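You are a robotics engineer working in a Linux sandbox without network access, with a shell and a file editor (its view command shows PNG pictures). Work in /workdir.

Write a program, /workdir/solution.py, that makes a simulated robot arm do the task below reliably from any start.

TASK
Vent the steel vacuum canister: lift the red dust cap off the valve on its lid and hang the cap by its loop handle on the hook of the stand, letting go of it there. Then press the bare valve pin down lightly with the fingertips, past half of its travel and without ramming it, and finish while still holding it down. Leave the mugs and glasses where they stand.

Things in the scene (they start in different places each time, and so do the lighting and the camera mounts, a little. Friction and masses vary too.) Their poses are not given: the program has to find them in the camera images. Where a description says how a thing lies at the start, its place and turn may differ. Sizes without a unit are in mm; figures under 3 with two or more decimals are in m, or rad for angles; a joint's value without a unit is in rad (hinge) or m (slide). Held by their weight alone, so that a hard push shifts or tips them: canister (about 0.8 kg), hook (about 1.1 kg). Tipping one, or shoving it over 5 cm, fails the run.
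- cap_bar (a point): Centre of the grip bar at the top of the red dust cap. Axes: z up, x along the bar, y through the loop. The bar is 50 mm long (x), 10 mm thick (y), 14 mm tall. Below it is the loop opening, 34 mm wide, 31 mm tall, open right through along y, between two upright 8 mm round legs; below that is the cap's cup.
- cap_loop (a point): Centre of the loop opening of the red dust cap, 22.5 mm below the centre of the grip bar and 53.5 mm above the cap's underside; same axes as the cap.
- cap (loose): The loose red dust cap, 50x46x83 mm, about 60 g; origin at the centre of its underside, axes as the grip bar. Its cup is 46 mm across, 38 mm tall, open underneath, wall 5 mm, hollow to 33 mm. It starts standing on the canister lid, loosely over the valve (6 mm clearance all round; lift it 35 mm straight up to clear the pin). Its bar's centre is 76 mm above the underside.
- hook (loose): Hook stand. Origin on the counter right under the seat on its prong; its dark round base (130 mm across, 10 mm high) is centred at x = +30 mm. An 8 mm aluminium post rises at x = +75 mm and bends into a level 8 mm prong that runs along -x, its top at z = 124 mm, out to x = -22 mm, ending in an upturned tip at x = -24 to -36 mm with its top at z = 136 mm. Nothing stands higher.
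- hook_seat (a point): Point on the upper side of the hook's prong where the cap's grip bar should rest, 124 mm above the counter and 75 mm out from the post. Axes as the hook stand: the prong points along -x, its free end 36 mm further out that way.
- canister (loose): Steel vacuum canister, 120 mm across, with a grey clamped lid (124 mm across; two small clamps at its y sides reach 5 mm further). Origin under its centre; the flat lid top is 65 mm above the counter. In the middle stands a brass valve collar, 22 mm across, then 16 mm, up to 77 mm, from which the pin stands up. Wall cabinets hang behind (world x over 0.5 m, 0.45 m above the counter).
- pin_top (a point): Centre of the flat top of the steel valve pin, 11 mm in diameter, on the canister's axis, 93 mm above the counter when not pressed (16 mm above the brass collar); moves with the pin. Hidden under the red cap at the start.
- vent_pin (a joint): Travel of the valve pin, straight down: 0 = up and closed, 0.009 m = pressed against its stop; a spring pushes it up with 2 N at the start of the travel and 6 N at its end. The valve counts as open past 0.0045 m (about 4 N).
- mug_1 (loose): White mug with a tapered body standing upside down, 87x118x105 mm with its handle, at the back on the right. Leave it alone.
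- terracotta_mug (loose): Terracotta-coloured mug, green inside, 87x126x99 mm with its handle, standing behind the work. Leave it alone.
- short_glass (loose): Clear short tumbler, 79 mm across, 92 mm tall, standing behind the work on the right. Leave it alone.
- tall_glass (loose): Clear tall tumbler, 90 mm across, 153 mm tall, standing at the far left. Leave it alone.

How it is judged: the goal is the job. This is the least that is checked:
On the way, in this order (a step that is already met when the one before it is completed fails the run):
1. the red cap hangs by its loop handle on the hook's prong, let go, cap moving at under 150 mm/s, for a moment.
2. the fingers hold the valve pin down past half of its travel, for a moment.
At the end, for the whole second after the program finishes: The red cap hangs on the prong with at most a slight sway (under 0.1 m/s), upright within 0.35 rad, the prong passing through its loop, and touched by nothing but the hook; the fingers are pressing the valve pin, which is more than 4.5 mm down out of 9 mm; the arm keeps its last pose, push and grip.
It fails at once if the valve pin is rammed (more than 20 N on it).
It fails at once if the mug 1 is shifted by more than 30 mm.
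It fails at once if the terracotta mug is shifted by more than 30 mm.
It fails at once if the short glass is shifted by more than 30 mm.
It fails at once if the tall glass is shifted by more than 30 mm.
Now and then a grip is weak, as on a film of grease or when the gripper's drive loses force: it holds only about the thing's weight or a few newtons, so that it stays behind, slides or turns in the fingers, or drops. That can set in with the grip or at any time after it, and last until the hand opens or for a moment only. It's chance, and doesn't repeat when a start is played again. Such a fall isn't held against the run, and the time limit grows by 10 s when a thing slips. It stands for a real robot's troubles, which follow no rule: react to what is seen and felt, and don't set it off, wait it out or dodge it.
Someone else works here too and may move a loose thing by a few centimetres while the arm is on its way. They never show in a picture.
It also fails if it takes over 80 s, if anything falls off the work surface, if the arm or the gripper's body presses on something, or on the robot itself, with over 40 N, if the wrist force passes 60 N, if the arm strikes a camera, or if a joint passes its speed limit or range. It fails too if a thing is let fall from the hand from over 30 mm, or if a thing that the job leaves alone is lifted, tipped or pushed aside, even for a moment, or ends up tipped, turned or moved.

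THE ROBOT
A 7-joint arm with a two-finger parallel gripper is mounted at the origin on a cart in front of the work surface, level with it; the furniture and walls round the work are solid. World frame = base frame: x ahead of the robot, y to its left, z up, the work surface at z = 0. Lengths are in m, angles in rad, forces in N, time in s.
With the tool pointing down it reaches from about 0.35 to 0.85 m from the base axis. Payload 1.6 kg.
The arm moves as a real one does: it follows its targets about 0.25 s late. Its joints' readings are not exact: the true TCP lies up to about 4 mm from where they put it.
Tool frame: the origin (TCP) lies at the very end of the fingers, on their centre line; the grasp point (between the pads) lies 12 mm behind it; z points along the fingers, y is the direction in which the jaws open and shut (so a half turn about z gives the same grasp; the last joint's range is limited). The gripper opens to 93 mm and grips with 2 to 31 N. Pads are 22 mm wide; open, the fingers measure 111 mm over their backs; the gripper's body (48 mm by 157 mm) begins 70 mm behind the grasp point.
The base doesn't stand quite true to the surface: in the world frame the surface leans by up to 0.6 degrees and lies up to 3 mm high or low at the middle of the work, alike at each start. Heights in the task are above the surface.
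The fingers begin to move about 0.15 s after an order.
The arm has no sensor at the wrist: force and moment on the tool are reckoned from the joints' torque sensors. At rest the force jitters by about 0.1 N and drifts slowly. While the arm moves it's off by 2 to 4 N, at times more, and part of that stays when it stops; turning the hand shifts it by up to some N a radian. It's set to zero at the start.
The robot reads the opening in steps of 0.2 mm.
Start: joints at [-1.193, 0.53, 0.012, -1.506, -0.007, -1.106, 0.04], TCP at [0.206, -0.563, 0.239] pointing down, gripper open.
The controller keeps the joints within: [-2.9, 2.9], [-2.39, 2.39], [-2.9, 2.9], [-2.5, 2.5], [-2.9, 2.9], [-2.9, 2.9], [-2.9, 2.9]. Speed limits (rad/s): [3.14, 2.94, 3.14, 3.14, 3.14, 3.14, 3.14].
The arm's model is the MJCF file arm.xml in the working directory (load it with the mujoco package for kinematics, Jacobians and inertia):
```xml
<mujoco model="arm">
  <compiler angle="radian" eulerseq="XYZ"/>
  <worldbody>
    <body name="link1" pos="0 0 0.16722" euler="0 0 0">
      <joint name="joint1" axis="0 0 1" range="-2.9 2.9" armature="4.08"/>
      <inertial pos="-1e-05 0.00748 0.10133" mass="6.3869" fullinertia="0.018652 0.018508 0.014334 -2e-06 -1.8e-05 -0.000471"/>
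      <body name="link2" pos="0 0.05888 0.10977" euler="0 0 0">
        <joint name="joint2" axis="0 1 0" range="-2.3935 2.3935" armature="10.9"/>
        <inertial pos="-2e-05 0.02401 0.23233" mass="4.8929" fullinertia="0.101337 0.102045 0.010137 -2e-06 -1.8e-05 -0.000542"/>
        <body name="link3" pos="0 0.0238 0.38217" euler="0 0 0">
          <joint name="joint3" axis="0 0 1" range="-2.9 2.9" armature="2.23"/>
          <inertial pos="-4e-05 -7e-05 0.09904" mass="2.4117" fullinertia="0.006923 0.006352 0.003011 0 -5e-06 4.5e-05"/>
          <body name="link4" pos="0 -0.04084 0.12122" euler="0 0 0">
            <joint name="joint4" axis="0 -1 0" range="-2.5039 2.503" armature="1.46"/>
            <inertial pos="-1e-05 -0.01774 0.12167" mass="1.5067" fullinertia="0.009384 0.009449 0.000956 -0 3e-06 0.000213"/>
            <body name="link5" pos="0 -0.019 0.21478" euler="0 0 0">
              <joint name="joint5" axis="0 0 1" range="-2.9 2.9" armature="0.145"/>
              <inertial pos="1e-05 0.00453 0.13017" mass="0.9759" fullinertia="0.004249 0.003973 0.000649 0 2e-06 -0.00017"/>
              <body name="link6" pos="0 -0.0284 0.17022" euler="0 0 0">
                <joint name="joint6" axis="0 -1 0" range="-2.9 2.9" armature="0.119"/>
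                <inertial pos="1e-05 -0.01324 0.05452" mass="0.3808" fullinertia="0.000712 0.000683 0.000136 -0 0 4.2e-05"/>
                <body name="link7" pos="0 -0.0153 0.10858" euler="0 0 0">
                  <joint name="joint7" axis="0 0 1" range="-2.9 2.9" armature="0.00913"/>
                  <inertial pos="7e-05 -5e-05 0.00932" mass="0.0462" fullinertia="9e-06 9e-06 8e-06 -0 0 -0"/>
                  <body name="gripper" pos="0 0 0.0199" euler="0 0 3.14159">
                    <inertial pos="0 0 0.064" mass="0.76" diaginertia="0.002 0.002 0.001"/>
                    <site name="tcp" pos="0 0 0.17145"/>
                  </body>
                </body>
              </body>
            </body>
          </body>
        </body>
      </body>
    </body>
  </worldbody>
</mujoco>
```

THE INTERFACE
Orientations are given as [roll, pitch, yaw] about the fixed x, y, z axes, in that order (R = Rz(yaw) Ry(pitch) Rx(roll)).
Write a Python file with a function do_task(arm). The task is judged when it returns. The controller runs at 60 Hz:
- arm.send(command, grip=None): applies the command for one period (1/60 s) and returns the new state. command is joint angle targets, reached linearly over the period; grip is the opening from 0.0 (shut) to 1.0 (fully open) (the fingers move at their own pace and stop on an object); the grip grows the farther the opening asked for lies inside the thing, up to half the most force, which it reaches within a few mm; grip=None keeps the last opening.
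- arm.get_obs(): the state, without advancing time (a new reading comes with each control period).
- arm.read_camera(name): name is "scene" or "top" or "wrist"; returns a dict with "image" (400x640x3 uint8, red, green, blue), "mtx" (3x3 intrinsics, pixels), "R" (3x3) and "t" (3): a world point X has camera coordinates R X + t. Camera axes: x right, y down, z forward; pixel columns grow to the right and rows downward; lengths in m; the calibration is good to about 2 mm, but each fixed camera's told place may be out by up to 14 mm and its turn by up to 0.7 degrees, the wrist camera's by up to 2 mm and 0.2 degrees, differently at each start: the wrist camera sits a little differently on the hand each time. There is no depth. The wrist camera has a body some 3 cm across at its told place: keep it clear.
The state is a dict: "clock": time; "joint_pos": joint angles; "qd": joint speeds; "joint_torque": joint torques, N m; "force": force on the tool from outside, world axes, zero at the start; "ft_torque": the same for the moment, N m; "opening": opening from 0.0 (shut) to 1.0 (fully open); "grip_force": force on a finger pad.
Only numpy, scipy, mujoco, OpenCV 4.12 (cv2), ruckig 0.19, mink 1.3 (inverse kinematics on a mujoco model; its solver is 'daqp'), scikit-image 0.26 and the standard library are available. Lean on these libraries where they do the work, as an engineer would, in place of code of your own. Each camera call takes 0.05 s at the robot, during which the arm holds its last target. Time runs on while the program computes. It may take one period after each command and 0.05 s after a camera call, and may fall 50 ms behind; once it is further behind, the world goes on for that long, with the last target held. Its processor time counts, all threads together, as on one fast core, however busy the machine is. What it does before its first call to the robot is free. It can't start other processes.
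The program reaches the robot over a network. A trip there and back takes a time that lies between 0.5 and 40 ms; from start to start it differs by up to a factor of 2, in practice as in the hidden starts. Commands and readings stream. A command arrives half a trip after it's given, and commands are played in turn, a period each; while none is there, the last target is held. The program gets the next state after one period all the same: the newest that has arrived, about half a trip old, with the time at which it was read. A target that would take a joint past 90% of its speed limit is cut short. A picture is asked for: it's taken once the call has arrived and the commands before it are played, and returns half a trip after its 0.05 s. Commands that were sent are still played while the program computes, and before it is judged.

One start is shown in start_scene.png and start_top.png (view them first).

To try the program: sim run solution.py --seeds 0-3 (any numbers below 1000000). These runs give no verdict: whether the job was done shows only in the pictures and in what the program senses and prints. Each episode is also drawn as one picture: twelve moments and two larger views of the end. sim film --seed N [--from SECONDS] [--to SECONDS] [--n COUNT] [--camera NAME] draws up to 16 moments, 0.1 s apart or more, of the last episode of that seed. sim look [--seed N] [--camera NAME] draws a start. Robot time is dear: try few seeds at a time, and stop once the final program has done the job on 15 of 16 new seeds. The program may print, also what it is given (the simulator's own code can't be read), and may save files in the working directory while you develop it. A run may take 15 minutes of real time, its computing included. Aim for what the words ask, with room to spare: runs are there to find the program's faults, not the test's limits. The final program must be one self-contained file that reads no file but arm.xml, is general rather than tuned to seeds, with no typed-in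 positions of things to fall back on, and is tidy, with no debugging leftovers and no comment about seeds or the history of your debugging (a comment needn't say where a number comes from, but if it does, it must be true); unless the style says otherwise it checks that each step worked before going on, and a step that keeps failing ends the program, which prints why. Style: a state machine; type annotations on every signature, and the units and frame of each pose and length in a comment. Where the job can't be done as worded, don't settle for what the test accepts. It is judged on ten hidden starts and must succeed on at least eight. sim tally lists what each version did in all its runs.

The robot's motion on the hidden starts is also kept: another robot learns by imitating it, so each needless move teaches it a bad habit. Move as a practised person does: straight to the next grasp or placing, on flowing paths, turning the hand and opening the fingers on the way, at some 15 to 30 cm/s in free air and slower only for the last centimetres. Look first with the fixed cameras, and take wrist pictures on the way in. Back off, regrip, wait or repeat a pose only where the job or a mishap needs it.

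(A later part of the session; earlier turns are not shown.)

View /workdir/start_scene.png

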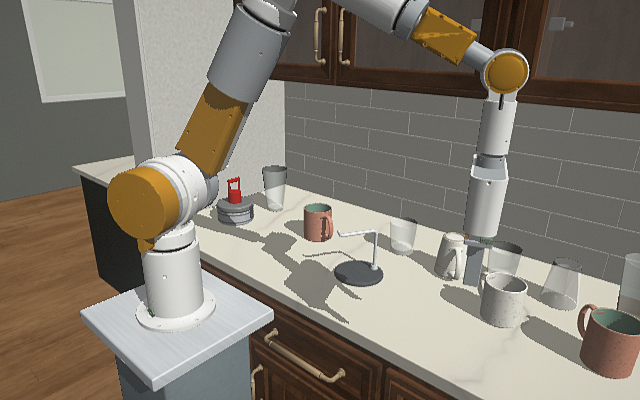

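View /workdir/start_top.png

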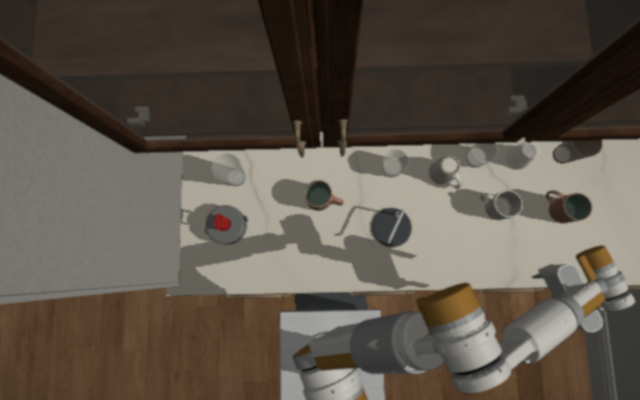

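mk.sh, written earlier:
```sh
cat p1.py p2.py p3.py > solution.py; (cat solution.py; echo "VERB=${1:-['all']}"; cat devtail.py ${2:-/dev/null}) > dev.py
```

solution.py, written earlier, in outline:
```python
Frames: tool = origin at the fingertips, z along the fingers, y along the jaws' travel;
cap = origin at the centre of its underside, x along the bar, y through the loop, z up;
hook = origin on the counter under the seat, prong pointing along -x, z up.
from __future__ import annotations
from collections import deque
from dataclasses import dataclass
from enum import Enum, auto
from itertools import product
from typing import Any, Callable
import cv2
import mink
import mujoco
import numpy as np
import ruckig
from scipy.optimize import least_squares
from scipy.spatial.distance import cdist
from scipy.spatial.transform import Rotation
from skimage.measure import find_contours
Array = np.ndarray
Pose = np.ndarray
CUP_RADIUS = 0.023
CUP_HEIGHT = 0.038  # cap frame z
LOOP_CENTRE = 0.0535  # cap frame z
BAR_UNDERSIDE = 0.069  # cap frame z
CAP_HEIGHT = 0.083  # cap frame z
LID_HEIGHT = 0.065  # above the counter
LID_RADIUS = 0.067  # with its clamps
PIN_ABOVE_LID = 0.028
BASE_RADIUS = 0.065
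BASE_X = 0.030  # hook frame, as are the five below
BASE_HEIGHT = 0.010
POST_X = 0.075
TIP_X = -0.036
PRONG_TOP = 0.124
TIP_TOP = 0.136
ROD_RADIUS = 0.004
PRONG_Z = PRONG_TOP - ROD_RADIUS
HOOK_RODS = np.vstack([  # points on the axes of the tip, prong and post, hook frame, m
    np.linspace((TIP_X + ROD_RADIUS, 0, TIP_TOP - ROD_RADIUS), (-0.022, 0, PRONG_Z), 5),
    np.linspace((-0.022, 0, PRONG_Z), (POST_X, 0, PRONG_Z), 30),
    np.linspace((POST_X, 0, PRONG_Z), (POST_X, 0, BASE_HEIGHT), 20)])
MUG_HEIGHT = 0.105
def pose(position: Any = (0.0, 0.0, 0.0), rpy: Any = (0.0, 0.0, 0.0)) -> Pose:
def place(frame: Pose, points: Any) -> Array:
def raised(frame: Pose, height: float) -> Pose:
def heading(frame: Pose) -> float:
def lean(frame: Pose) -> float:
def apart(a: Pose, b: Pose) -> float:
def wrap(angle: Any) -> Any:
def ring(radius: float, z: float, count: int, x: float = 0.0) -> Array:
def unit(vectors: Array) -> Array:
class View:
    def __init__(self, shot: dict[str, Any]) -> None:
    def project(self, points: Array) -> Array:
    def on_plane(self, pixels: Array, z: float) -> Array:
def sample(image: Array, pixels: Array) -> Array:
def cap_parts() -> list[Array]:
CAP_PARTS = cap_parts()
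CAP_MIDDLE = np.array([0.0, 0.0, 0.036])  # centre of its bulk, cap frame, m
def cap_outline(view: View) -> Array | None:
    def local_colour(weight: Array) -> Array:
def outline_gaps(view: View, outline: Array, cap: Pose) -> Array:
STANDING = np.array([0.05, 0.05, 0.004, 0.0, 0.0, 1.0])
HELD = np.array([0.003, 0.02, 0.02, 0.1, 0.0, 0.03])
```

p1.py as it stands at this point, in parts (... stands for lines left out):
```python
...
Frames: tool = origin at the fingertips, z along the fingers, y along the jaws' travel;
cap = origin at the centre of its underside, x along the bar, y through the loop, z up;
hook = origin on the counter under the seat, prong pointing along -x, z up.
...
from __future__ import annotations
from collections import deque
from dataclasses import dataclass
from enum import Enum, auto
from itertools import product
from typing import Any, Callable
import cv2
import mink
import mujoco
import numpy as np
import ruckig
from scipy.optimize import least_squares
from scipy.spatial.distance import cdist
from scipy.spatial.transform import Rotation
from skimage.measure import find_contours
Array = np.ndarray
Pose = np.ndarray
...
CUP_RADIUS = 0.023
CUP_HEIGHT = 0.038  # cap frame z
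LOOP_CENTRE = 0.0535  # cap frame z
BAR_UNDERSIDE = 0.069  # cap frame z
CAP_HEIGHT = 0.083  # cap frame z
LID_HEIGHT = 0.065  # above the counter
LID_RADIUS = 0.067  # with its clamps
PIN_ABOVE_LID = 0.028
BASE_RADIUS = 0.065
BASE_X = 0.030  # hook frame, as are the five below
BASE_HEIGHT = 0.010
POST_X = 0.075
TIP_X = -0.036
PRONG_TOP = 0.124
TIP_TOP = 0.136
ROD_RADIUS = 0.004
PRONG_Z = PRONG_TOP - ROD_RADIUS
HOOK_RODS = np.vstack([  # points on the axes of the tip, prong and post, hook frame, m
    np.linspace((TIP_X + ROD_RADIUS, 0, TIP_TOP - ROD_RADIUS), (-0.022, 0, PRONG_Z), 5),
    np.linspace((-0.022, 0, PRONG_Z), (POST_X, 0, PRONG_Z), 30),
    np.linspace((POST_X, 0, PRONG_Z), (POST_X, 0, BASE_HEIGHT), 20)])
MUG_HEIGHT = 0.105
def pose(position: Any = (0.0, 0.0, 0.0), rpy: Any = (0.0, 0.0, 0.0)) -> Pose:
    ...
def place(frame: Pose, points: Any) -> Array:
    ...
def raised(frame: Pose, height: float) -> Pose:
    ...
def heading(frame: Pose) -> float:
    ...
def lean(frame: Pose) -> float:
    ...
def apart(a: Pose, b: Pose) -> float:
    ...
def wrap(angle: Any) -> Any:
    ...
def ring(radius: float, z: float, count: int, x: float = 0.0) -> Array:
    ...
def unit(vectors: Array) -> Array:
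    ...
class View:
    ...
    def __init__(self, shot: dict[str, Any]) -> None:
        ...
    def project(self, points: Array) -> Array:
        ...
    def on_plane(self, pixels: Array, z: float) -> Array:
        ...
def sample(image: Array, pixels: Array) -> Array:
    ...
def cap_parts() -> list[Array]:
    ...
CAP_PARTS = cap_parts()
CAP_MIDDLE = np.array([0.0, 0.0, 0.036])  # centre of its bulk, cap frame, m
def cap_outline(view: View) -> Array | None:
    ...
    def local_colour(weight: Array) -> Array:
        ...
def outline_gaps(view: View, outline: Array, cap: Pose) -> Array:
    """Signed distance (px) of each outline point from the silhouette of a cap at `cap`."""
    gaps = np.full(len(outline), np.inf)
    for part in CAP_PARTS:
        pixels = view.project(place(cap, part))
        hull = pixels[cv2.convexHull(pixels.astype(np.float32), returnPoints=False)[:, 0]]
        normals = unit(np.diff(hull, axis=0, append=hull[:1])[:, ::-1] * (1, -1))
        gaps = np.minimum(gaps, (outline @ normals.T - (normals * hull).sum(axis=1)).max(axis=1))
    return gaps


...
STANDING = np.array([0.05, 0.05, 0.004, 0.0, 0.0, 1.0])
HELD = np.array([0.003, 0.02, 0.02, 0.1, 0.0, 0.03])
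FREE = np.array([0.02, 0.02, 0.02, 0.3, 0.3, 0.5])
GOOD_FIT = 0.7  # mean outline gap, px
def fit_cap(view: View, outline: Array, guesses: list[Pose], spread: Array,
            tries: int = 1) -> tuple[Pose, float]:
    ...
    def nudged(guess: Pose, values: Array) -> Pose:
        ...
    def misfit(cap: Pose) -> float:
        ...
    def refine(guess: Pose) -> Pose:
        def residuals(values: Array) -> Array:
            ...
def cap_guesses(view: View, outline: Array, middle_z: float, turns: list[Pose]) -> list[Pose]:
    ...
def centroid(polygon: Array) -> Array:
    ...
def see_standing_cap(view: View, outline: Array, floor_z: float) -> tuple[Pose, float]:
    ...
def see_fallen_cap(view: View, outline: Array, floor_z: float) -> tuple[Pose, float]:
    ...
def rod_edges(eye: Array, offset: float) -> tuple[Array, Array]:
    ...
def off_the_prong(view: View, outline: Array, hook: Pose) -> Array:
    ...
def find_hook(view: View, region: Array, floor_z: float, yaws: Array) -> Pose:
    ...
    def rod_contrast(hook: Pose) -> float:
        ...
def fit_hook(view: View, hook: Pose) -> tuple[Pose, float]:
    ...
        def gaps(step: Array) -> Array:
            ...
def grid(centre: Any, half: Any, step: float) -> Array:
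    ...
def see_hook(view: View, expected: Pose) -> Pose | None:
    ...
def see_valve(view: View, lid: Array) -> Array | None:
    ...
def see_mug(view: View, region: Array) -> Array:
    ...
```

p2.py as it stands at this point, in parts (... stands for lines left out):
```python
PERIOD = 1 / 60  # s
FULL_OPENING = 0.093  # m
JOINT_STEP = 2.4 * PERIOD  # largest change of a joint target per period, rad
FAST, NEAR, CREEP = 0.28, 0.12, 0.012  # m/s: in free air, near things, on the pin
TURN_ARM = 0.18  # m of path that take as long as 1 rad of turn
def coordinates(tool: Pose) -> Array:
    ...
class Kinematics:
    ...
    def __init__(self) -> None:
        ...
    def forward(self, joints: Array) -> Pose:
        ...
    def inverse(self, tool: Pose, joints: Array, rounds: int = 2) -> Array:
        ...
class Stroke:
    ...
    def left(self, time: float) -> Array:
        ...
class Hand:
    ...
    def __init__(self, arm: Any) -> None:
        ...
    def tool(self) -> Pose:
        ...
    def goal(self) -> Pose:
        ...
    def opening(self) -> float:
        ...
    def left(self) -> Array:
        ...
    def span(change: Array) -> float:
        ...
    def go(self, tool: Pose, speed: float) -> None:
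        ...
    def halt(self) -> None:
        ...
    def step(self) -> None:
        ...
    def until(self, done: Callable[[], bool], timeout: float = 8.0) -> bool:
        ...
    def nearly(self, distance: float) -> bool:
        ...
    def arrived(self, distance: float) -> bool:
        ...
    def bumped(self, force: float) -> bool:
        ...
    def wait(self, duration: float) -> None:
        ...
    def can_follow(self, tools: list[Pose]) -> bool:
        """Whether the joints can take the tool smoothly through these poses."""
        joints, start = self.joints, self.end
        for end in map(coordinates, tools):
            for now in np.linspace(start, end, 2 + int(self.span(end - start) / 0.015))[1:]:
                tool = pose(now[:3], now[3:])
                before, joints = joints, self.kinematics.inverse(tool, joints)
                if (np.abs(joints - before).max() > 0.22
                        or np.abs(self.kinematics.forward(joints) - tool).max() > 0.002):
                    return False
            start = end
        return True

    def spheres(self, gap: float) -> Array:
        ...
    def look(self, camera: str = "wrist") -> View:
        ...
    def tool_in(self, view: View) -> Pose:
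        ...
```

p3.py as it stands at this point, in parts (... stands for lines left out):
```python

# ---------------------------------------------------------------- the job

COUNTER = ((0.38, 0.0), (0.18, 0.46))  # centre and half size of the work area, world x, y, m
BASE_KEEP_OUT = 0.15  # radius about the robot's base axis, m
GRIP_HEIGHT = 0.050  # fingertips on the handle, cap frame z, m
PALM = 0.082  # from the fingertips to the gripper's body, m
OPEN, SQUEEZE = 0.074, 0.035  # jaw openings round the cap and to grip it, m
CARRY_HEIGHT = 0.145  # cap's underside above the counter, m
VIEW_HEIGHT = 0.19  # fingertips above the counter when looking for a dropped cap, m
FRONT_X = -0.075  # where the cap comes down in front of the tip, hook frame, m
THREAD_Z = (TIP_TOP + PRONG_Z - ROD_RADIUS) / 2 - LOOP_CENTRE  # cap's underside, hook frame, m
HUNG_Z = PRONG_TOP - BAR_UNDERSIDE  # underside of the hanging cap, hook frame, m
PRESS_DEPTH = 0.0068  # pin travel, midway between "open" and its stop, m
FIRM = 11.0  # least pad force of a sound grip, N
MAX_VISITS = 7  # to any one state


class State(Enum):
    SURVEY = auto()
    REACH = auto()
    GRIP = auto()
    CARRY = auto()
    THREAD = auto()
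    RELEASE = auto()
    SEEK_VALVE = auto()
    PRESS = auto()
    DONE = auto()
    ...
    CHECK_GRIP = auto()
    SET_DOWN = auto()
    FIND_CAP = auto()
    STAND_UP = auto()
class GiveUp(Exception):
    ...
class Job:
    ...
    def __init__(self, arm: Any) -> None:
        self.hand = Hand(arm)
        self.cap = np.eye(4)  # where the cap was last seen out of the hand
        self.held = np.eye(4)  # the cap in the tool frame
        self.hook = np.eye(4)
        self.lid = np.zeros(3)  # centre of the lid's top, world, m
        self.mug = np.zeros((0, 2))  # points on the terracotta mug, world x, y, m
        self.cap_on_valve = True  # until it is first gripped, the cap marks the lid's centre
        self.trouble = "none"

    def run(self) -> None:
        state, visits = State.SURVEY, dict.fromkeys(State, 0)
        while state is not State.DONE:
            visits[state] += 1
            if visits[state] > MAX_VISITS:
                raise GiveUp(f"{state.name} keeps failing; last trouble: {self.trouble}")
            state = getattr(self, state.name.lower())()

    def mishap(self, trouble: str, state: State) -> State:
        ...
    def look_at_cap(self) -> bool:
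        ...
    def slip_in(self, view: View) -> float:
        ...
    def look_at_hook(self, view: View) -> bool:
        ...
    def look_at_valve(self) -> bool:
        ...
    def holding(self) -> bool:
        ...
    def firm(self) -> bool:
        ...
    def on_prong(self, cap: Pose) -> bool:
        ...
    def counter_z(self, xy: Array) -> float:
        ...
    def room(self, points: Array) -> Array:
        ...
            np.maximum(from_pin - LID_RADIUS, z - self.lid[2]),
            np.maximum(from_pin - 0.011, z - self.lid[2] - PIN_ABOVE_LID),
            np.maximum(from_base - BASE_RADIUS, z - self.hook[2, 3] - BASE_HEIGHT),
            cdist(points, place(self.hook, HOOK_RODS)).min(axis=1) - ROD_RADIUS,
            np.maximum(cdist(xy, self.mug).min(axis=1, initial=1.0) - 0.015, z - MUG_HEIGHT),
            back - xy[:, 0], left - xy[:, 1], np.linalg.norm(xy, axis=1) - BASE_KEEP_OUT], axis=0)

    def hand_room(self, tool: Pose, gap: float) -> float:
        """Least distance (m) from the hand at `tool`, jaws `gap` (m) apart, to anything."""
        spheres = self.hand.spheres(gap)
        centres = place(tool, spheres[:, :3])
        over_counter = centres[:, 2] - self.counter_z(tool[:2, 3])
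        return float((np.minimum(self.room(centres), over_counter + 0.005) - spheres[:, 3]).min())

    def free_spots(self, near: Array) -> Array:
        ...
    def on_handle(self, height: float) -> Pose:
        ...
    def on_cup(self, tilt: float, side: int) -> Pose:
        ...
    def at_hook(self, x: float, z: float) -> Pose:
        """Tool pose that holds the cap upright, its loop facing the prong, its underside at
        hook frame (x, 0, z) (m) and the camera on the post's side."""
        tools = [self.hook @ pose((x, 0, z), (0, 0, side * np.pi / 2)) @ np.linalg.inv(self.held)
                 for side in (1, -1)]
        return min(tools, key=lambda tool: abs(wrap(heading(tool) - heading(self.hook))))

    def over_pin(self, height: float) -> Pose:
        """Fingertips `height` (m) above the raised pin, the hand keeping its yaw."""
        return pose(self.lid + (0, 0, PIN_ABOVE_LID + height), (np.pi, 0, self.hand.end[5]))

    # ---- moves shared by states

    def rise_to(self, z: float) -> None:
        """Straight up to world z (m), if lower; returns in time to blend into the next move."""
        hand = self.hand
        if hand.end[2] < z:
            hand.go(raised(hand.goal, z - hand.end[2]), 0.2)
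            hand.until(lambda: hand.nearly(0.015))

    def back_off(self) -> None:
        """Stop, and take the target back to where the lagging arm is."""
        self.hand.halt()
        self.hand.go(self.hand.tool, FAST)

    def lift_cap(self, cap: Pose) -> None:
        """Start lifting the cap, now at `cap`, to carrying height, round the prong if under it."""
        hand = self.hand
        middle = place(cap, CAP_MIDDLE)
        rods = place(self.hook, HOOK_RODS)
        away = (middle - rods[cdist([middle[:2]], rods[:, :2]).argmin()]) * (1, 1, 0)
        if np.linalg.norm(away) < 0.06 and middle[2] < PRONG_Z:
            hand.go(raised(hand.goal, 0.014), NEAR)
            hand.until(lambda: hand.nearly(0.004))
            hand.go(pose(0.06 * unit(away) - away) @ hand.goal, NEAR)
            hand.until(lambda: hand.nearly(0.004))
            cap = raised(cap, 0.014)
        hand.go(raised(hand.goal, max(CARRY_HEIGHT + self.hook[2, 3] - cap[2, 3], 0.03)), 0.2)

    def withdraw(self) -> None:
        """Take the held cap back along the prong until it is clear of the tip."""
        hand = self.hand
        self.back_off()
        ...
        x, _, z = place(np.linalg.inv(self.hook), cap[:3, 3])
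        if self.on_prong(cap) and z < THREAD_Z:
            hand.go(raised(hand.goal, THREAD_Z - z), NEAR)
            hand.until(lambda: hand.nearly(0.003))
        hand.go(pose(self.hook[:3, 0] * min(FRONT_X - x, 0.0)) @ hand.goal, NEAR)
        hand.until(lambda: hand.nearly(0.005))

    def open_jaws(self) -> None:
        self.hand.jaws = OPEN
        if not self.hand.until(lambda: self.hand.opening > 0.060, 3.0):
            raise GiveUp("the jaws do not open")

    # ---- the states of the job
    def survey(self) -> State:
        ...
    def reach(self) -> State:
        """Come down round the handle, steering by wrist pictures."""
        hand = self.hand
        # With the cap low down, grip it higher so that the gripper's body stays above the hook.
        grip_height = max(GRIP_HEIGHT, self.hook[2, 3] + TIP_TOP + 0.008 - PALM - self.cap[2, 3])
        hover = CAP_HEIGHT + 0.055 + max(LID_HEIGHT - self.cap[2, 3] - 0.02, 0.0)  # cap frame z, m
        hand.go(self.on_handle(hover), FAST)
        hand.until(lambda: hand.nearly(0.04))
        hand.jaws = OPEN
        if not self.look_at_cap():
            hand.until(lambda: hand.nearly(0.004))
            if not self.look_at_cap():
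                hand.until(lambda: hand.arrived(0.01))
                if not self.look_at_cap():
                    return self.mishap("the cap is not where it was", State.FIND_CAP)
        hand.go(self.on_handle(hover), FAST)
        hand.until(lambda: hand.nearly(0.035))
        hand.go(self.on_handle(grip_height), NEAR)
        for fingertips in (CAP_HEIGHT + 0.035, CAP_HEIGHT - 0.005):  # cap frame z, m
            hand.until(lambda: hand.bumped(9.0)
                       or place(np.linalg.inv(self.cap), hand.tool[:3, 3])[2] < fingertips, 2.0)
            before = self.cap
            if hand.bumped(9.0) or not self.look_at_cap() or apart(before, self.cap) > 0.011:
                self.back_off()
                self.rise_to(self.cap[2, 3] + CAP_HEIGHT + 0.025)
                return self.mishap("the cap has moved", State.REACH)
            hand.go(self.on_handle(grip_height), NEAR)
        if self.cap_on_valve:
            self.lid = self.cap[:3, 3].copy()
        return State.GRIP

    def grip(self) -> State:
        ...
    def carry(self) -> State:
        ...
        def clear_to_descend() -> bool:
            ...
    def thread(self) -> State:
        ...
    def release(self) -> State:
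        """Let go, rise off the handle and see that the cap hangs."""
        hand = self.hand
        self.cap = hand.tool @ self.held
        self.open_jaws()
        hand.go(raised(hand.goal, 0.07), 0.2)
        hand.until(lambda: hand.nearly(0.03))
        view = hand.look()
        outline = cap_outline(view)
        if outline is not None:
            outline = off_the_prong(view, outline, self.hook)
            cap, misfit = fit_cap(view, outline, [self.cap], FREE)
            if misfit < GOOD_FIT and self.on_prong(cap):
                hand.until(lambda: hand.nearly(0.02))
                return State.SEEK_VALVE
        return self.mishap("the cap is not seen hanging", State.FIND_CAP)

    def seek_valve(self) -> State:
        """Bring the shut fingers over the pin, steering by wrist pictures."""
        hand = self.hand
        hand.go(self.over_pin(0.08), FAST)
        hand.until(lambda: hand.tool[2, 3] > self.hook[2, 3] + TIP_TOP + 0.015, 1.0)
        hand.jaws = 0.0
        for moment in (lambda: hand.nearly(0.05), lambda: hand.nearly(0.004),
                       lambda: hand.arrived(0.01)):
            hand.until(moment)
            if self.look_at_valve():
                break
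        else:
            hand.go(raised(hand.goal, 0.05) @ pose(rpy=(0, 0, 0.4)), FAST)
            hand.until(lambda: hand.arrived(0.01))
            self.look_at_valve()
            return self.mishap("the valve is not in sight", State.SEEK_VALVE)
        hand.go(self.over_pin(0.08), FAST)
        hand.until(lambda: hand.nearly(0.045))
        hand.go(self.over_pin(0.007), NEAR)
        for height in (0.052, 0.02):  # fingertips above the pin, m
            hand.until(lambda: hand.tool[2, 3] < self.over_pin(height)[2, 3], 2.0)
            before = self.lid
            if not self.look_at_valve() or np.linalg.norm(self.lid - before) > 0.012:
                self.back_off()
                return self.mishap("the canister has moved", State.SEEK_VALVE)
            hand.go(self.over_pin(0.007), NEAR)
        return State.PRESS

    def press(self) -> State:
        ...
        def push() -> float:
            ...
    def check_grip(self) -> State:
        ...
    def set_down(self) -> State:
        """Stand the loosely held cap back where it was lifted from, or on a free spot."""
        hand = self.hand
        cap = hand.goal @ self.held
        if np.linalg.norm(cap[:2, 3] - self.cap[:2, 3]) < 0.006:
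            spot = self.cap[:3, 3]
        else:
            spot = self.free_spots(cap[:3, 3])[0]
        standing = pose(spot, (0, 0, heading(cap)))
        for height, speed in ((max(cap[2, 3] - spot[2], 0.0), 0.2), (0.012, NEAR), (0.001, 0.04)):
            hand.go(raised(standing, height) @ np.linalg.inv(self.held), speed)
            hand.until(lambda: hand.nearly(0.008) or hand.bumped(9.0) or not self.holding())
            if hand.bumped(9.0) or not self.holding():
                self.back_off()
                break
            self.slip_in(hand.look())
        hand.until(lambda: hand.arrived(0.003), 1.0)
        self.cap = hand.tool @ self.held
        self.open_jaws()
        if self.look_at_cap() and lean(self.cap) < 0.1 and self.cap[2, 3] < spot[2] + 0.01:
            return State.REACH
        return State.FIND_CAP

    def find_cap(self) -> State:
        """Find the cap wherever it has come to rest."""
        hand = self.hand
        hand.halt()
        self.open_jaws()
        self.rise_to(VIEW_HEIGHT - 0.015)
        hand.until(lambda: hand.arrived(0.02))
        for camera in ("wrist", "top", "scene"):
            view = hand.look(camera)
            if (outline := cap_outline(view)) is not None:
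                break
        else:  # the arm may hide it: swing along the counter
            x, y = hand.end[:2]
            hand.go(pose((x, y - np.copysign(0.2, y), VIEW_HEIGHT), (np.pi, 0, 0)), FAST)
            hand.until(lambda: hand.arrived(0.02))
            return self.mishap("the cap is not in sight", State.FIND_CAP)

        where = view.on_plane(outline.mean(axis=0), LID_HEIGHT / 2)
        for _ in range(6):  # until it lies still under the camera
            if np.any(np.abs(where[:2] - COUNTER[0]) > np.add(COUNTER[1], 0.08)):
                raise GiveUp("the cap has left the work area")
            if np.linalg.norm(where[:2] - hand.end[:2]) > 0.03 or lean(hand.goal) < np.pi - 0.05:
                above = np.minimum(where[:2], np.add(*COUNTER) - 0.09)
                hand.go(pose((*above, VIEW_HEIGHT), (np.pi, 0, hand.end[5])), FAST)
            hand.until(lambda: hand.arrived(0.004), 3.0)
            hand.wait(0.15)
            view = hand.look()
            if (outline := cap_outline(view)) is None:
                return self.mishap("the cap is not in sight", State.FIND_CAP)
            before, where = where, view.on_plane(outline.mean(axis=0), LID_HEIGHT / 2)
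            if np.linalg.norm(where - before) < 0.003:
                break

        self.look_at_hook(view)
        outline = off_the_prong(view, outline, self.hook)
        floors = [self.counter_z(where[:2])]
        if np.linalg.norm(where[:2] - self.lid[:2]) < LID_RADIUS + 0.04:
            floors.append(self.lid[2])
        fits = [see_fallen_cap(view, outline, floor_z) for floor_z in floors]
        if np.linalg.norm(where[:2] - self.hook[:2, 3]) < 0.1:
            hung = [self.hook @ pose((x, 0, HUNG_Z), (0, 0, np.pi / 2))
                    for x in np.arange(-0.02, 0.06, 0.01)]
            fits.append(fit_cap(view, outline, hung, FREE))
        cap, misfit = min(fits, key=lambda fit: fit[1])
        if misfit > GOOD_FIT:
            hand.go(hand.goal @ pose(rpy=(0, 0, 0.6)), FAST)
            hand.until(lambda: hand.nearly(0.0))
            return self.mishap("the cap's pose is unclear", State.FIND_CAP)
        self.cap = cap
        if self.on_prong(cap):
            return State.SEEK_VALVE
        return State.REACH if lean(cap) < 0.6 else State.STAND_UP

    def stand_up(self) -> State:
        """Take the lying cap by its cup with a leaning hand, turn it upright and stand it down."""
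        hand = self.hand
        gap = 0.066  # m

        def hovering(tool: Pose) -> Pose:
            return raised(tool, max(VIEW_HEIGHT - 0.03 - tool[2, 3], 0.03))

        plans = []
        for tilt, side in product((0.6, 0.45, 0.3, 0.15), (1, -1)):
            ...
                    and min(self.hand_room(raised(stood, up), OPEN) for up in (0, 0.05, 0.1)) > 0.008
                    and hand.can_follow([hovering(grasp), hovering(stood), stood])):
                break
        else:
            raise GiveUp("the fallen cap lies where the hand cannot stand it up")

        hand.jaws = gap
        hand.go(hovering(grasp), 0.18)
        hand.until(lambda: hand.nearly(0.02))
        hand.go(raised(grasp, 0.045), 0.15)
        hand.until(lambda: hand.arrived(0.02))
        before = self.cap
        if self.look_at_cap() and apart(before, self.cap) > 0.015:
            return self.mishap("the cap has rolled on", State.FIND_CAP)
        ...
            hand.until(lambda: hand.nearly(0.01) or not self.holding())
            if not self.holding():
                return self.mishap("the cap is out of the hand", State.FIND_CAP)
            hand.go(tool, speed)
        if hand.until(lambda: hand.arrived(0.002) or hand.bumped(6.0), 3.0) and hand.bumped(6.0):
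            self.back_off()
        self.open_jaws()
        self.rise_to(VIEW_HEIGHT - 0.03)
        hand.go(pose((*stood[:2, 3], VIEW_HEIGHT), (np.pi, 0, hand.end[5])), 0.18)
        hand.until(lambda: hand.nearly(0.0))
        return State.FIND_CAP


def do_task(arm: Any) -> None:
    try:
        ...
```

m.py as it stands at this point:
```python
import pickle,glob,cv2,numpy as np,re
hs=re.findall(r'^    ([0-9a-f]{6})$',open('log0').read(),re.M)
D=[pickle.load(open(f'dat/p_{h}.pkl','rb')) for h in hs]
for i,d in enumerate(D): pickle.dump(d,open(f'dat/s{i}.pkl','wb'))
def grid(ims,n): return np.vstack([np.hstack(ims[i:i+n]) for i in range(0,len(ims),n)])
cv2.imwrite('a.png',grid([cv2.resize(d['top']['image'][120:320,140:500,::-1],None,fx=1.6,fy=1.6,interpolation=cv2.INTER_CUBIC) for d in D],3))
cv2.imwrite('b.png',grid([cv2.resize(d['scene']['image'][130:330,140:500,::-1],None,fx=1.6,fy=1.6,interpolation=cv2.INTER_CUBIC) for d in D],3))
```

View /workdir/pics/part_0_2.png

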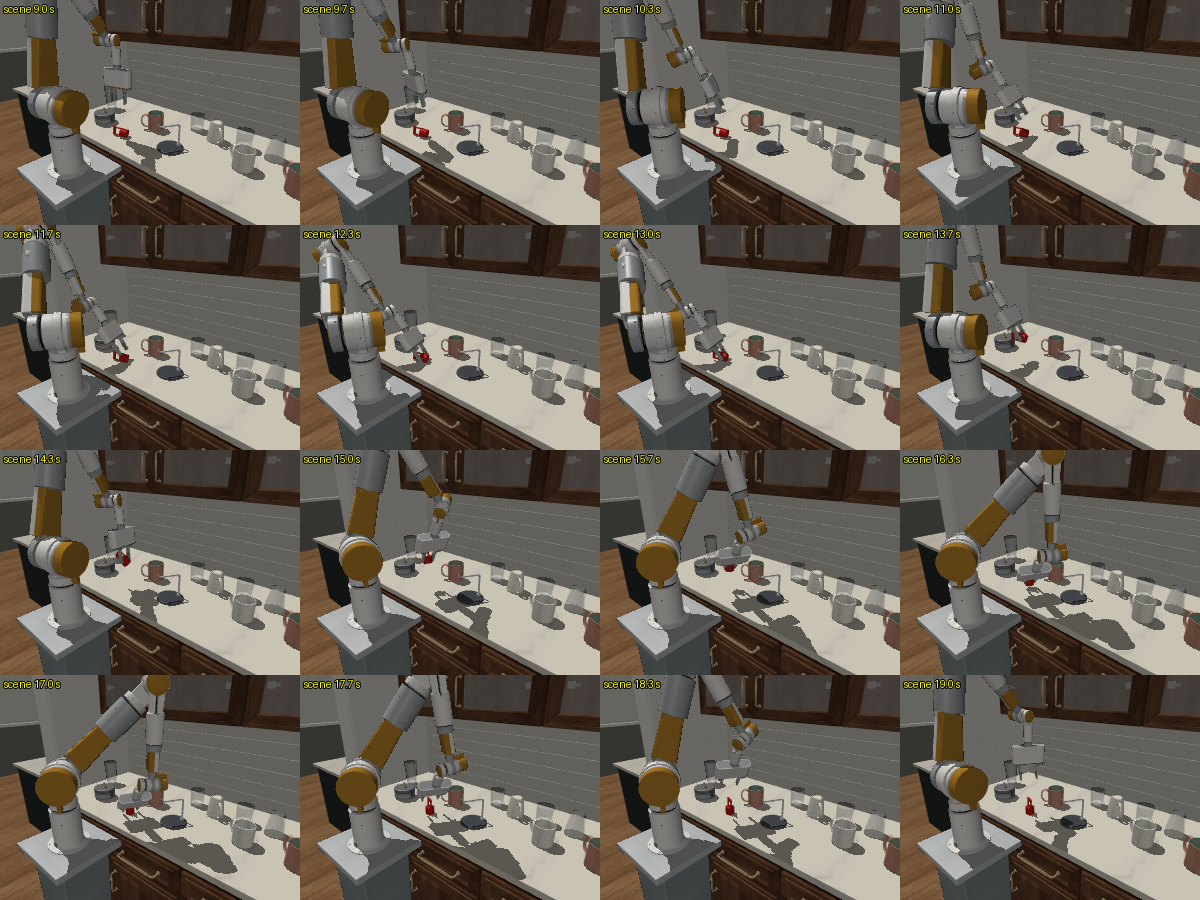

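```bash
cd /workdir; python - <<'E'
import pickle,numpy as np
np.set_printoptions(precision=2,suppress=True)
for nm in('63af45','f51398','94dac3'):
    log,_=pickle.load(open(f'dat/r_{nm}.pkl','rb'))
    for i,l in enumerate(log):
        if l[3]=='stand_up' and i%45==0 or i==len(log)-1: print(nm,l[3],round(l[2]['clock'],1),l[0])
E
```

```text
63af45 stand_up 9.5 [ 0.78  0.37  0.   -1.94  0.04 -0.85  1.17]
63af45 stand_up 10.3 [ 0.76  0.46  0.   -1.86  0.09 -1.01  0.36]
63af45 stand_up 11.0 [ 0.82  0.57  0.   -1.84 -0.   -1.03 -0.  ]
63af45 stand_up 11.8 [ 0.82  0.69  0.   -1.88 -0.   -0.87 -0.  ]
63af45 stand_up 12.6 [ 0.82  0.77  0.   -1.89 -0.   -0.79 -0.  ]
63af45 stand_up 13.3 [ 0.82  0.68 -0.   -1.88 -0.   -0.88 -0.  ]
63af45 stand_up 14.1 [ 0.82  0.47 -0.   -1.94  0.01 -0.84  0.03]
63af45 stand_up 14.8 [ 1.17  0.43 -0.35 -2.29 -0.17  0.09  0.42]
63af45 stand_up 15.6 [ 1.13  0.7  -0.07 -2.46  0.53  1.12  0.05]
63af45 stand_up 16.4 [ 1.08  1.04  0.   -2.43  0.5   1.42  0.17]
63af45 stand_up 17.1 [ 1.08  1.12  0.   -2.41  0.5   1.47  0.2 ]
63af45 stand_up 17.9 [ 1.08  0.97 -0.   -2.45  0.51  1.37  0.15]
63af45 stand_up 18.6 [ 1.03  0.5  -0.01 -2.38  0.62  0.72 -0.19]
63af45 stand_up 19.4 [ 0.56  0.37  0.32 -2.09  2.07  0.48 -1.9 ]
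63af45 press 31.6 [-1.45  0.5   0.76 -2.2   2.56  0.65 -2.86]
f51398 stand_up 8.6 [ 0.78  0.27  0.01 -2.11  0.13 -0.64 -0.69]
f51398 stand_up 9.3 [ 0.5   0.41  0.   -2.08  0.79 -0.85 -2.21]
f51398 stand_up 10.1 [ 0.48  0.64  0.   -2.1   0.97 -0.75 -2.53]
f51398 stand_up 10.9 [ 0.47  0.74  0.   -2.1   1.05 -0.7  -2.66]
f51398 stand_up 11.6 [ 0.47  0.75 -0.   -2.09  1.06 -0.7  -2.67]
f51398 stand_up 12.4 [ 0.5   0.48 -0.   -2.07  0.82 -0.86 -2.31]
f51398 stand_up 13.1 [ 0.94  0.39 -0.01 -2.05 -0.03 -0.7  -1.64]
f51398 stand_up 13.9 [ 1.26  0.42 -0.01 -2.37 -1.36 -0.69 -0.56]
f51398 stand_up 14.6 [ 1.27  0.66 -0.01 -2.46 -1.87 -0.81 -0.02]
f51398 stand_up 15.4 [ 1.24  0.85  0.   -2.45 -2.03 -0.88  0.2 ]
f51398 stand_up 16.1 [ 1.24  0.84 -0.   -2.45 -2.03 -0.88  0.19]
f51398 stand_up 16.9 [ 1.28  0.47  0.   -2.44 -1.64 -0.78 -0.31]
f51398 stand_up 17.6 [ 0.99  0.3   0.06 -2.13 -0.39 -0.63 -1.78]
f51398 press 31.4 [ 0.43  0.53 -0.   -2.04  0.   -0.57  0.82]
94dac3 stand_up 9.3 [ 0.22  0.1  -0.   -2.36 -0.07 -0.57  0.38]
94dac3 stand_up 10.1 [ 0.9   0.27 -0.47 -2.46 -0.8  -0.43  2.04]
94dac3 stand_up 10.8 [ 0.77  0.51 -0.25 -2.46 -1.02 -0.55  2.74]
94dac3 stand_up 11.6 [ 1.    0.84 -0.59 -2.44 -1.08 -0.18  2.86]
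94dac3 stand_up 12.4 [ 1.1   1.02 -0.66 -2.38 -0.38 -0.05  2.26]
94dac3 stand_up 13.1 [ 0.85  0.62 -0.38 -2.46 -1.06 -0.43  2.8 ]
94dac3 stand_up 13.9 [ 0.32  0.27  0.01 -2.37 -0.51 -0.61  2.19]
94dac3 stand_up 14.6 [-0.29  0.27  0.   -2.26  0.61 -0.71  1.08]
94dac3 stand_up 15.4 [-0.66  0.48  0.   -2.36  1.15 -0.85  0.41]
94dac3 stand_up 16.1 [-0.69  0.8   0.   -2.36  1.42 -0.76 -0.02]
94dac3 stand_up 16.9 [-0.7   0.83  0.   -2.36  1.45 -0.76 -0.07]
94dac3 stand_up 17.6 [-0.66  0.52 -0.   -2.36  1.19 -0.83  0.35]
94dac3 stand_up 18.4 [-0.26  0.18 -0.   -2.28  0.57 -0.67  1.37]
94dac3 press 35.3 [ 0.61  0.53 -0.   -2.04  0.   -0.57  1.16]
```

```bash
cd /workdir; python - <<'E'
def rep(s,a,b):
    assert s.count(a)==1,(s.count(a),a);return s.replace(a,b)
s=open('p1.py').read()
s=rep(s,'''    """Signed distance (px) of each outline point from the silhouette of a cap at `cap`."""''','''    """Signed distance (px) of each outline point from the silhouette of a cap at `cap`.
    Points far inside count for less: something may stand in front of the cap there."""''')
s=rep(s,"    return gaps\n","    return np.where(gaps > 0, gaps, -np.log1p(np.abs(gaps)))\n")
open('p1.py','w').write(s)
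s=open('p2.py').read()
s=rep(s,'''"""Whether the joints can take the tool smoothly through these poses."""''','''"""Whether the joints can take the tool smoothly through these poses, the wrist never
        straightening."""''')
s=rep(s,"(np.abs(joints - before).max() > 0.22","(np.abs(joints - before).max() > 0.19 or joints[5] > -0.1")
open('p2.py','w').write(s)
s=open('p3.py').read()
s=rep(s,'''        self.trouble = "none"
''','''        self.visits = dict.fromkeys(State, 0)
        self.trouble = "none"
''')
s=rep(s,'''        state, visits = State.SURVEY, dict.fromkeys(State, 0)''','''        state = State.SURVEY''')
s=rep(s,'''            visits[state] += 1
            if visits[state]''','''            self.visits[state] += 1
            if self.visits[state]''')
s=rep(s,'''    def hand_room(self, tool: Pose, gap: float) -> float:
        """Least distance (m) from the hand at `tool`, jaws `gap` (m) apart, to anything."""''','''    def hand_room(self, tool: Pose, gap: float, margin: float = 0.0) -> float:
        """Least distance (m) from the hand at `tool`, jaws `gap` (m) apart, to the counter or
        to within `margin` (m) of anything on it."""''')
s=rep(s,'''        return float((np.minimum(self.room(centres), over_counter + 0.005) - spheres[:, 3]).min())''','''        return float((np.minimum(self.room(centres) - margin, over_counter) - spheres[:, 3]).min())''')
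s=rep(s,'''    def over_pin(self, height: float) -> Pose:
        """Fingertips `height` (m) above the raised pin, the hand keeping its yaw."""
        return pose(self.lid + (0, 0, PIN_ABOVE_LID + height), (np.pi, 0, self.hand.end[5]))
''','''    def over_pin(self, height: float) -> Pose:
        """Fingertips `height` (m) above the raised pin, the hand keeping its yaw."""
        return pointing_down(self.lid + (0, 0, PIN_ABOVE_LID + height), self.hand.end[5])

    def plan_stand_up(self) -> tuple[float, int, Pose]:
        """Choose the grasp on the lying cap (see `on_cup`) and the tool pose that stands it down:
        the least effort among those that are reachable and clear of everything."""
        hand, spots = self.hand, self.free_spots(self.cap[:3, 3])[:40:4]
        plans = []
        for tilt, side in product((0.65, 0.5, 0.3, 0.1, -0.1), (1, -1)):
            grasp = self.on_cup(tilt, side)
            room = min(self.hand_room(raised(grasp, up), NARROW) for up in (0, 0.02, 0.05, 0.09))
            if room < -0.003 or not hand.can_follow([hovering(grasp), grasp]):
                continue
            # The hand's pitch at which the cap is nearly upright; it rights itself from there.
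            pitch = side * max(tilt - lean(self.cap) + 0.12, -1.25)
            cup = place(np.linalg.inv(grasp) @ self.cap, (0, 0, CUP_HEIGHT / 2))  # tool frame, m
            askew = max(lean(self.cap) - tilt - abs(pitch), 0.0)  # what is left of its lean, rad
            height = CUP_HEIGHT / 2 + CUP_RADIUS * np.sin(askew) + 0.002  # of the cup's centre, m
            for spot, yaw in product(spots, np.arange(12) * np.pi / 6):
                stood = pose(spot + (0, 0, height), (np.pi, pitch, yaw)) @ pose(-cup)
                effort = hand.span(coordinates(stood) - coordinates(grasp)) + 0.2 * abs(pitch)
                plans.append((effort + askew - 40 * min(room, 0.005), tilt, side, stood))
        for _, tilt, side, stood in sorted(plans, key=lambda plan: plan[0]):
            path = [hovering(self.on_cup(tilt, side)), hovering(stood), stood, hovering(stood),
                    pointing_down((*stood[:2, 3], VIEW_HEIGHT), heading(stood))]
            if (all(self.hand_room(raised(stood, up), OPEN, 0.02) > 0 for up in (0, 0.05, 0.1))
                    and hand.can_follow(path)):
                return tilt, side, stood
        raise GiveUp("the fallen cap lies where the hand cannot stand it up")
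''')
a=s.index("        gap = 0.066  # m");b=s.index("        hand.go(hovering(grasp), 0.18)")
s=s[:a]+'''        tilt, side, stood = self.plan_stand_up()
        grasp = self.on_cup(tilt, side)
        hand.jaws = NARROW
'''+s[b:]
s=rep(s,"hand.go(hovering(grasp), 0.18)","hand.go(hovering(grasp), 0.17)")
s=rep(s,'''        hand.go(pose((*stood[:2, 3], VIEW_HEIGHT), (np.pi, 0, hand.end[5])), 0.18)''','''        hand.go(pointing_down((*stood[:2, 3], VIEW_HEIGHT), hand.end[5]), 0.17)''')
s=rep(s,'''class State(Enum):''','''def pointing_down(position: Any, yaw: float) -> Pose:
    """Upright tool at a world position (m), as near to `yaw` (rad) as the wrist turns with ease."""
    outward = np.arctan2(position[1], position[0])
    return pose(position, (np.pi, 0, outward + np.clip(wrap(yaw - outward), -2.2, 2.2)))


def hovering(tool: Pose) -> Pose:
    """The pose raised until a cap held by its cup clears everything on the counter."""
    return raised(tool, max(0.17 - tool[2, 3], 0.03))


class State(Enum):''')
s=rep(s,"self.rise_to(VIEW_HEIGHT - 0.03)","self.rise_to(hovering(stood)[2, 3])")
s=rep(s,"OPEN, SQUEEZE = 0.074, 0.035  # jaw openings round the cap and to grip it, m","OPEN, NARROW, SQUEEZE = 0.074, 0.062, 0.035  # jaws round the cap, in tight places, gripping, m")
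s=rep(s,"hand.go(pose((x, y - np.copysign(0.2, y), VIEW_HEIGHT), (np.pi, 0, 0)), FAST)","hand.go(pointing_down((max(x, 0.3), y - np.copysign(0.25, y), VIEW_HEIGHT), 0.0), FAST)")
s=rep(s,"hand.go(pose((*above, VIEW_HEIGHT), (np.pi, 0, hand.end[5])), FAST)","hand.go(pointing_down((*above, VIEW_HEIGHT), hand.end[5]), FAST)")
s=rep(s,'''                above = np.minimum(where[:2], np.add(*COUNTER) - 0.09)
''','''                above = np.minimum(where[:2], np.add(*COUNTER) - 0.09)
                above *= max(1.0, 0.28 / np.linalg.norm(above))
''')
s=rep(s,'''            hand.go(hand.goal @ pose(rpy=(0, 0, 0.6)), FAST)
            hand.until(lambda: hand.nearly(0.0))
''','''            self.change_view(State.FIND_CAP)
''')
s=rep(s,'''            hand.go(raised(hand.goal, 0.05) @ pose(rpy=(0, 0, 0.4)), FAST)
            hand.until(lambda: hand.arrived(0.01))
''','''            self.change_view(State.SEEK_VALVE)
''')
s=rep(s,'''    def open_jaws(self)''','''    def change_view(self, state: State) -> None:
        """Turn the wrist camera to another side, further out at each visit to `state`."""
        hand, tries = self.hand, self.visits[state]
        yaw = np.arctan2(hand.end[1], hand.end[0]) + 0.5 * tries * (-1) ** tries
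        hand.go(pointing_down((*hand.end[:2], VIEW_HEIGHT), yaw), FAST)
        hand.until(lambda: hand.arrived(0.01))

    def open_jaws(self)''')
# reach
s=rep(s,'''        hand.go(self.on_handle(hover), FAST)
        hand.until(lambda: hand.nearly(0.04))
        hand.jaws = OPEN
''','''        x, y, z = place(np.linalg.inv(self.cap), hand.end[:3])
        if np.hypot(x, y) < 0.06:  # a second try: no need to go back up
            hover = min(hover, z if np.hypot(x, y) < 0.008 else max(z, CAP_HEIGHT + 0.025))
        hand.go(self.on_handle(hover), FAST)
        hand.until(lambda: hand.nearly(0.04))
        hand.jaws = OPEN if self.hand_room(self.on_handle(grip_height), OPEN) > 0 else NARROW
''')
a=s.index("        standing = pose(spot,");b=s.index("        self.cap = hand.tool @ self.held\n        self.open_jaws()\n        if self.look_at_cap() and lean")
s=s[:a]+'''        standing = pose(spot, (0, 0, heading(cap)))
        if cap[2, 3] - spot[2] > 0.03:
            hand.go(raised(standing, cap[2, 3] - spot[2]) @ np.linalg.inv(self.held), 0.2)
            hand.until(lambda: hand.nearly(0.008) or not self.holding())
        for height, speed in ((0.02, NEAR), (0.004, 0.04)):  # of its underside above the spot, m
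            if self.holding() and (hand.goal @ self.held)[2, 3] - spot[2] > height + 0.002:
                hand.go(raised(standing, height) @ np.linalg.inv(self.held), speed)
                hand.until(lambda: hand.arrived(0.004) or hand.bumped(7.0) or not self.holding())
                if hand.bumped(7.0) or not self.holding():
                    self.back_off()
                    break
                self.slip_in(hand.look())
'''+s[b:]
open('p3.py','w').write(s)
E
sh mk.sh; cat > t9.py <<'E'
from solution import *
import pickle,time
np.set_printoptions(precision=2,suppress=True)
class Fake:
    def __init__(s,d): s.d=d
    def get_obs(s): return s.d['obs']
    def read_camera(s,n): return s.d[n]
rng=np.random.default_rng(0);ok=n=0
for i in range(12):
    j=Job(Fake(pickle.load(open(f'dat/s{i}.pkl','rb'))));j.survey();h=j.hand;q0=h.joints.copy()
    print(i,'mug',len(j.mug),j.mug.min(0),j.mug.max(0),'cap yaw',round(wrap(2*heading(j.cap))/2,2))
    for k in range(7):
        while 1:
            f=rng.random();p=f*j.lid[:2]+(1-f)*place(j.hook,(FRONT_X,0,0))[:2]+rng.normal(0,.045,2)
            j.cap=pose((*p,.023),(0,np.pi/2,rng.uniform(-3.14,3.14)))@pose((0,0,-.03),(0,0,np.pi/2+rng.uniform(-.9,.9)))
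            if j.room(place(j.cap,np.vstack(CAP_PARTS))).min()>0 and p[0]>.23: break
        T=pointing_down((*p,VIEW_HEIGHT),rng.uniform(-1,1));h.end=coordinates(T);h.joints=h.kinematics.inverse(T,np.array([np.arctan2(p[1],p[0]),.3,0,-2,0,-.8,0]),30)
        t=time.time();n+=1
        try: r=j.plan_stand_up();ok+=1;r=(r[:2],r[2][:3,3],round(np.pi-lean(r[2]),2))
        except GiveUp: r='FAIL room %.3f'%j.room(place(j.cap,np.vstack(CAP_PARTS))).min()
        print('   ',p,round(np.arctan2(j.cap[1,2],j.cap[0,2])-np.arctan2(p[1],p[0]),1),r,round(time.time()-t,1))
print(ok,n)
E
OMP_NUM_THREADS=1 python t9.py
```

```text
0 mug 20 [0.48 0.06] [0.49 0.09] cap yaw -0.07
    [0.38 0.05] -3.2 FAIL room 0.037 0.5
    [ 0.43 -0.02] 2.8 FAIL room 0.056 0.1
    [0.41 0.06] -2.2 ((0.65, 1), array([ 0.29, -0.16,  0.02]), 0.8) 0.3
    [ 0.4  -0.13] -2.0 ((0.5, 1), array([ 0.35, -0.08,  0.02]), 0.95) 0.8
    [ 0.39 -0.02] 3.1 FAIL room 0.064 0.6
    [0.39 0.04] 1.3 FAIL room 0.027 0.5
    [ 0.37 -0.01] -0.9 ((0.65, -1), array([0.35, 0.02, 0.02]), 0.8) 1.3
1 mug 31 [ 0.45 -0.06] [0.49 0.  ] cap yaw 0.6
    [0.39 0.03] 2.4 ((0.1, 1), array([ 0.32, -0.12,  0.02]), 1.25) 0.4
    [0.24 0.19] -2.6 FAIL room 0.057 0.5
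    [0.27 0.25] 2.0 FAIL room 0.007 0.9
    [0.39 0.04] 2.7 FAIL room 0.057 0.9
    [ 0.3  -0.03] -0.2 ((0.65, -1), array([0.32, 0.17, 0.02]), 0.8) 1.2
    [0.31 0.03] 1.4 ((0.65, 1), array([0.35, 0.12, 0.02]), 0.8) 0.5
    [0.3  0.24] 2.3 FAIL room 0.003 1.0
2 mug 34 [ 0.48 -0.05] [0.51 0.01] cap yaw -0.09
    [0.33 0.11] 1.6 ((0.65, 1), array([0.35, 0.09, 0.02]), 0.8) 0.4
    [ 0.41 -0.  ] -2.9 FAIL room 0.026 1.4
    [ 0.3  -0.16] 2.1 FAIL room 0.035 0.1
    [ 0.39 -0.11] -0.7 FAIL room 0.011 1.5
    [0.37 0.  ] 2.4 ((-0.1, 1), array([ 0.38, -0.36,  0.03]), 1.25) 0.3
    [ 0.36 -0.08] 2.2 ((0.1, 1), array([ 0.38, -0.36,  0.02]), 1.25) 0.3
    [0.42 0.  ] 2.9 ((0.1, 1), array([ 0.47, -0.36,  0.02]), 1.25) 0.2
3 mug 26 [ 0.47 -0.04] [0.51 0.04] cap yaw -0.07
    [0.3  0.09] 1.4 ((0.65, 1), array([0.35, 0.06, 0.02]), 0.8) 0.3
    [0.45 0.13] 1.7 ((0.5, 1), array([0.35, 0.12, 0.02]), 0.95) 0.5
    [ 0.37 -0.02] -0.6 FAIL room 0.040 0.9
    [ 0.39 -0.03] 1.2 ((0.1, 1), array([ 0.29, -0.15,  0.02]), 1.25) 0.2
    [0.4  0.13] 1.1 ((0.5, -1), array([0.35, 0.09, 0.02]), 0.95) 0.4
    [0.37 0.18] 1.9 ((0.65, 1), array([0.35, 0.15, 0.02]), 0.8) 0.4
    [0.43 0.18] 0.9 FAIL room 0.002 1.1
4 mug 24 [0.47 0.01] [0.51 0.09] cap yaw -0.37
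    [0.35 0.05] -2.0 ((0.65, 1), array([0.29, 0.26, 0.02]), 0.8) 0.4
    [0.41 0.08] 2.9 FAIL room 0.006 0.0
    [ 0.35 -0.04] 1.4 ((0.65, 1), array([ 0.35, -0.07,  0.02]), 0.8) 0.4
    [ 0.34 -0.18] -0.4 ((0.65, 1), array([ 0.35, -0.13,  0.02]), 0.8) 1.7
    [ 0.29 -0.24] 2.2 ((0.1, 1), array([ 0.29, -0.15,  0.02]), 1.25) 0.4
    [ 0.42 -0.05] -1.2 ((0.65, 1), array([ 0.35, -0.08,  0.02]), 0.8) 0.4
    [ 0.31 -0.29] 0.6 FAIL room 0.005 0.2
5 mug 24 [ 0.49 -0.04] [0.56 0.03] cap yaw -0.19
    [ 0.24 -0.05] 1.4 ((0.65, 1), array([ 0.35, -0.04,  0.02]), 0.8) 0.3
    [ 0.32 -0.14] 0.8 ((0.65, 1), array([ 0.44, -0.1 ,  0.02]), 0.8) 0.6
    [ 0.31 -0.06] -1.2 ((0.5, -1), array([ 0.35, -0.04,  0.02]), 0.95) 1.5
    [ 0.35 -0.06] -2.4 ((0.65, 1), array([ 0.44, -0.33,  0.02]), 0.8) 1.2
    [0.33 0.1 ] -1.4 ((0.65, 1), array([ 0.35, -0.05,  0.02]), 0.8) 0.4
    [ 0.33 -0.06] 2.6 ((-0.1, 1), array([ 0.44, -0.33,  0.03]), 1.25) 0.2
    [ 0.26 -0.06] -1.4 ((0.65, 1), array([ 0.35, -0.05,  0.02]), 0.8) 0.7
6 mug 15 [ 0.53 -0.01] [0.56 0.01] cap yaw -0.69
    [ 0.38 -0.09] 2.7 ((0.1, 1), array([ 0.32, -0.24,  0.02]), 1.25) 0.3
    [ 0.37 -0.02] 1.6 ((0.65, 1), array([ 0.38, -0.04,  0.02]), 0.8) 0.4
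    [ 0.4  -0.18] -0.0 FAIL room 0.007 0.5
    [ 0.33 -0.04] 2.2 ((-0.1, 1), array([ 0.35, -0.15,  0.03]), 1.25) 0.2
    [ 0.36 -0.  ] 2.8 ((-0.1, 1), array([ 0.32, -0.12,  0.03]), 1.25) 0.4
    [ 0.33 -0.04] 2.2 ((-0.1, 1), array([ 0.32, -0.09,  0.03]), 1.25) 0.2
    [0.25 0.03] -2.2 ((0.3, 1), array([0.38, 0.07, 0.02]), 1.15) 0.2
7 mug 20 [0.48 0.  ] [0.51 0.04] cap yaw -0.71
    [ 0.37 -0.15] 1.2 ((0.65, 1), array([ 0.32, -0.13,  0.02]), 0.8) 0.5
    [ 0.36 -0.  ] 0.1 ((0.5, -1), array([ 0.35, -0.02,  0.02]), 0.95) 1.1
    [0.23 0.27] -2.8 FAIL room 0.025 0.5
    [ 0.39 -0.07] 0.0 FAIL room 0.059 0.8
    [ 0.43 -0.07] -0.7 FAIL room 0.063 0.9
    [0.27 0.29] 1.0 FAIL room 0.003 0.7
    [0.25 0.28] -2.6 ((0.1, 1), array([0.32, 0.1 , 0.02]), 1.25) 0.7
8 mug 28 [ 0.47 -0.03] [0.5  0.05] cap yaw 0.31
    [ 0.41 -0.07] 2.2 FAIL room 0.032 0.0
    [ 0.25 -0.08] 0.5 ((0.65, -1), array([ 0.32, -0.11,  0.02]), 0.8) 2.8
    [0.36 0.15] 0.4 ((0.65, -1), array([ 0.35, -0.08,  0.02]), 0.8) 2.2
    [0.39 0.05] 0.6 FAIL room 0.013 0.6
    [0.4  0.16] 2.3 ((0.65, 1), array([ 0.29, -0.19,  0.02]), 0.8) 0.6
    [0.39 0.1 ] 0.2 FAIL room 0.047 1.0
    [0.36 0.1 ] -1.4 ((0.5, -1), array([0.38, 0.08, 0.02]), 0.95) 0.4
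9 mug 31 [0.51 0.01] [0.56 0.1 ] cap yaw -0.43
    [0.36 0.11] -2.2 ((0.65, 1), array([0.32, 0.13, 0.02]), 0.8) 0.4
    [0.39 0.14] 1.1 ((0.5, 1), array([0.38, 0.12, 0.02]), 0.95) 0.5
    [ 0.41 -0.12] -0.0 FAIL room 0.029 0.6
    [0.38 0.12] 2.0 ((0.65, 1), array([0.38, 0.06, 0.02]), 0.8) 0.5
    [ 0.38 -0.03] -2.0 ((0.5, 1), array([0.41, 0.05, 0.02]), 0.95) 0.4
    [0.42 0.2 ] 1.5 ((-0.1, 1), array([0.32, 0.18, 0.03]), 1.25) 0.2
    [ 0.37 -0.08] -1.5 ((0.3, 1), array([0.38, 0.07, 0.02]), 1.15) 0.4
10 mug 22 [0.47 0.01] [0.51 0.04] cap yaw -0.11
    [ 0.31 -0.03] 1.1 ((0.65, -1), array([ 0.38, -0.01,  0.02]), 0.8) 0.4
    [ 0.37 -0.03] 0.6 ((0.5, -1), array([ 0.47, -0.37,  0.02]), 0.95) 0.4
    [ 0.26 -0.08] 2.8 FAIL room 0.063 0.1
    [ 0.37 -0.12] 2.8 ((0.1, 1), array([ 0.47, -0.36,  0.02]), 1.25) 0.3
    [0.3  0.08] 0.9 ((0.65, 1), array([ 0.41, -0.07,  0.02]), 0.8) 1.2
    [ 0.34 -0.03] -0.4 ((0.65, -1), array([ 0.32, -0.4 ,  0.02]), 0.8) 1.6
    [ 0.23 -0.09] 1.7 FAIL room 0.077 0.2
11 mug 24 [ 0.42 -0.07] [ 0.51 -0.01] cap yaw -0.13
    [0.3  0.21] -2.9 FAIL room 0.020 0.4
    [ 0.24 -0.13] -1.5 ((0.65, 1), array([0.35, 0.08, 0.02]), 0.8) 0.4
    [0.35 0.12] 1.3 ((0.65, 1), array([0.32, 0.15, 0.02]), 0.8) 1.1
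    [ 0.23 -0.27] 3.8 ((0.65, 1), array([0.41, 0.04, 0.02]), 0.8) 0.5
    [ 0.28 -0.05] -0.6 ((0.65, 1), array([ 0.35, -0.16,  0.02]), 0.8) 0.7
    [ 0.33 -0.  ] 2.8 ((-0.1, 1), array([ 0.32, -0.09,  0.03]), 1.25) 0.2
    [ 0.26 -0.11] 3.4 FAIL room 0.077 0.4
56 84
```

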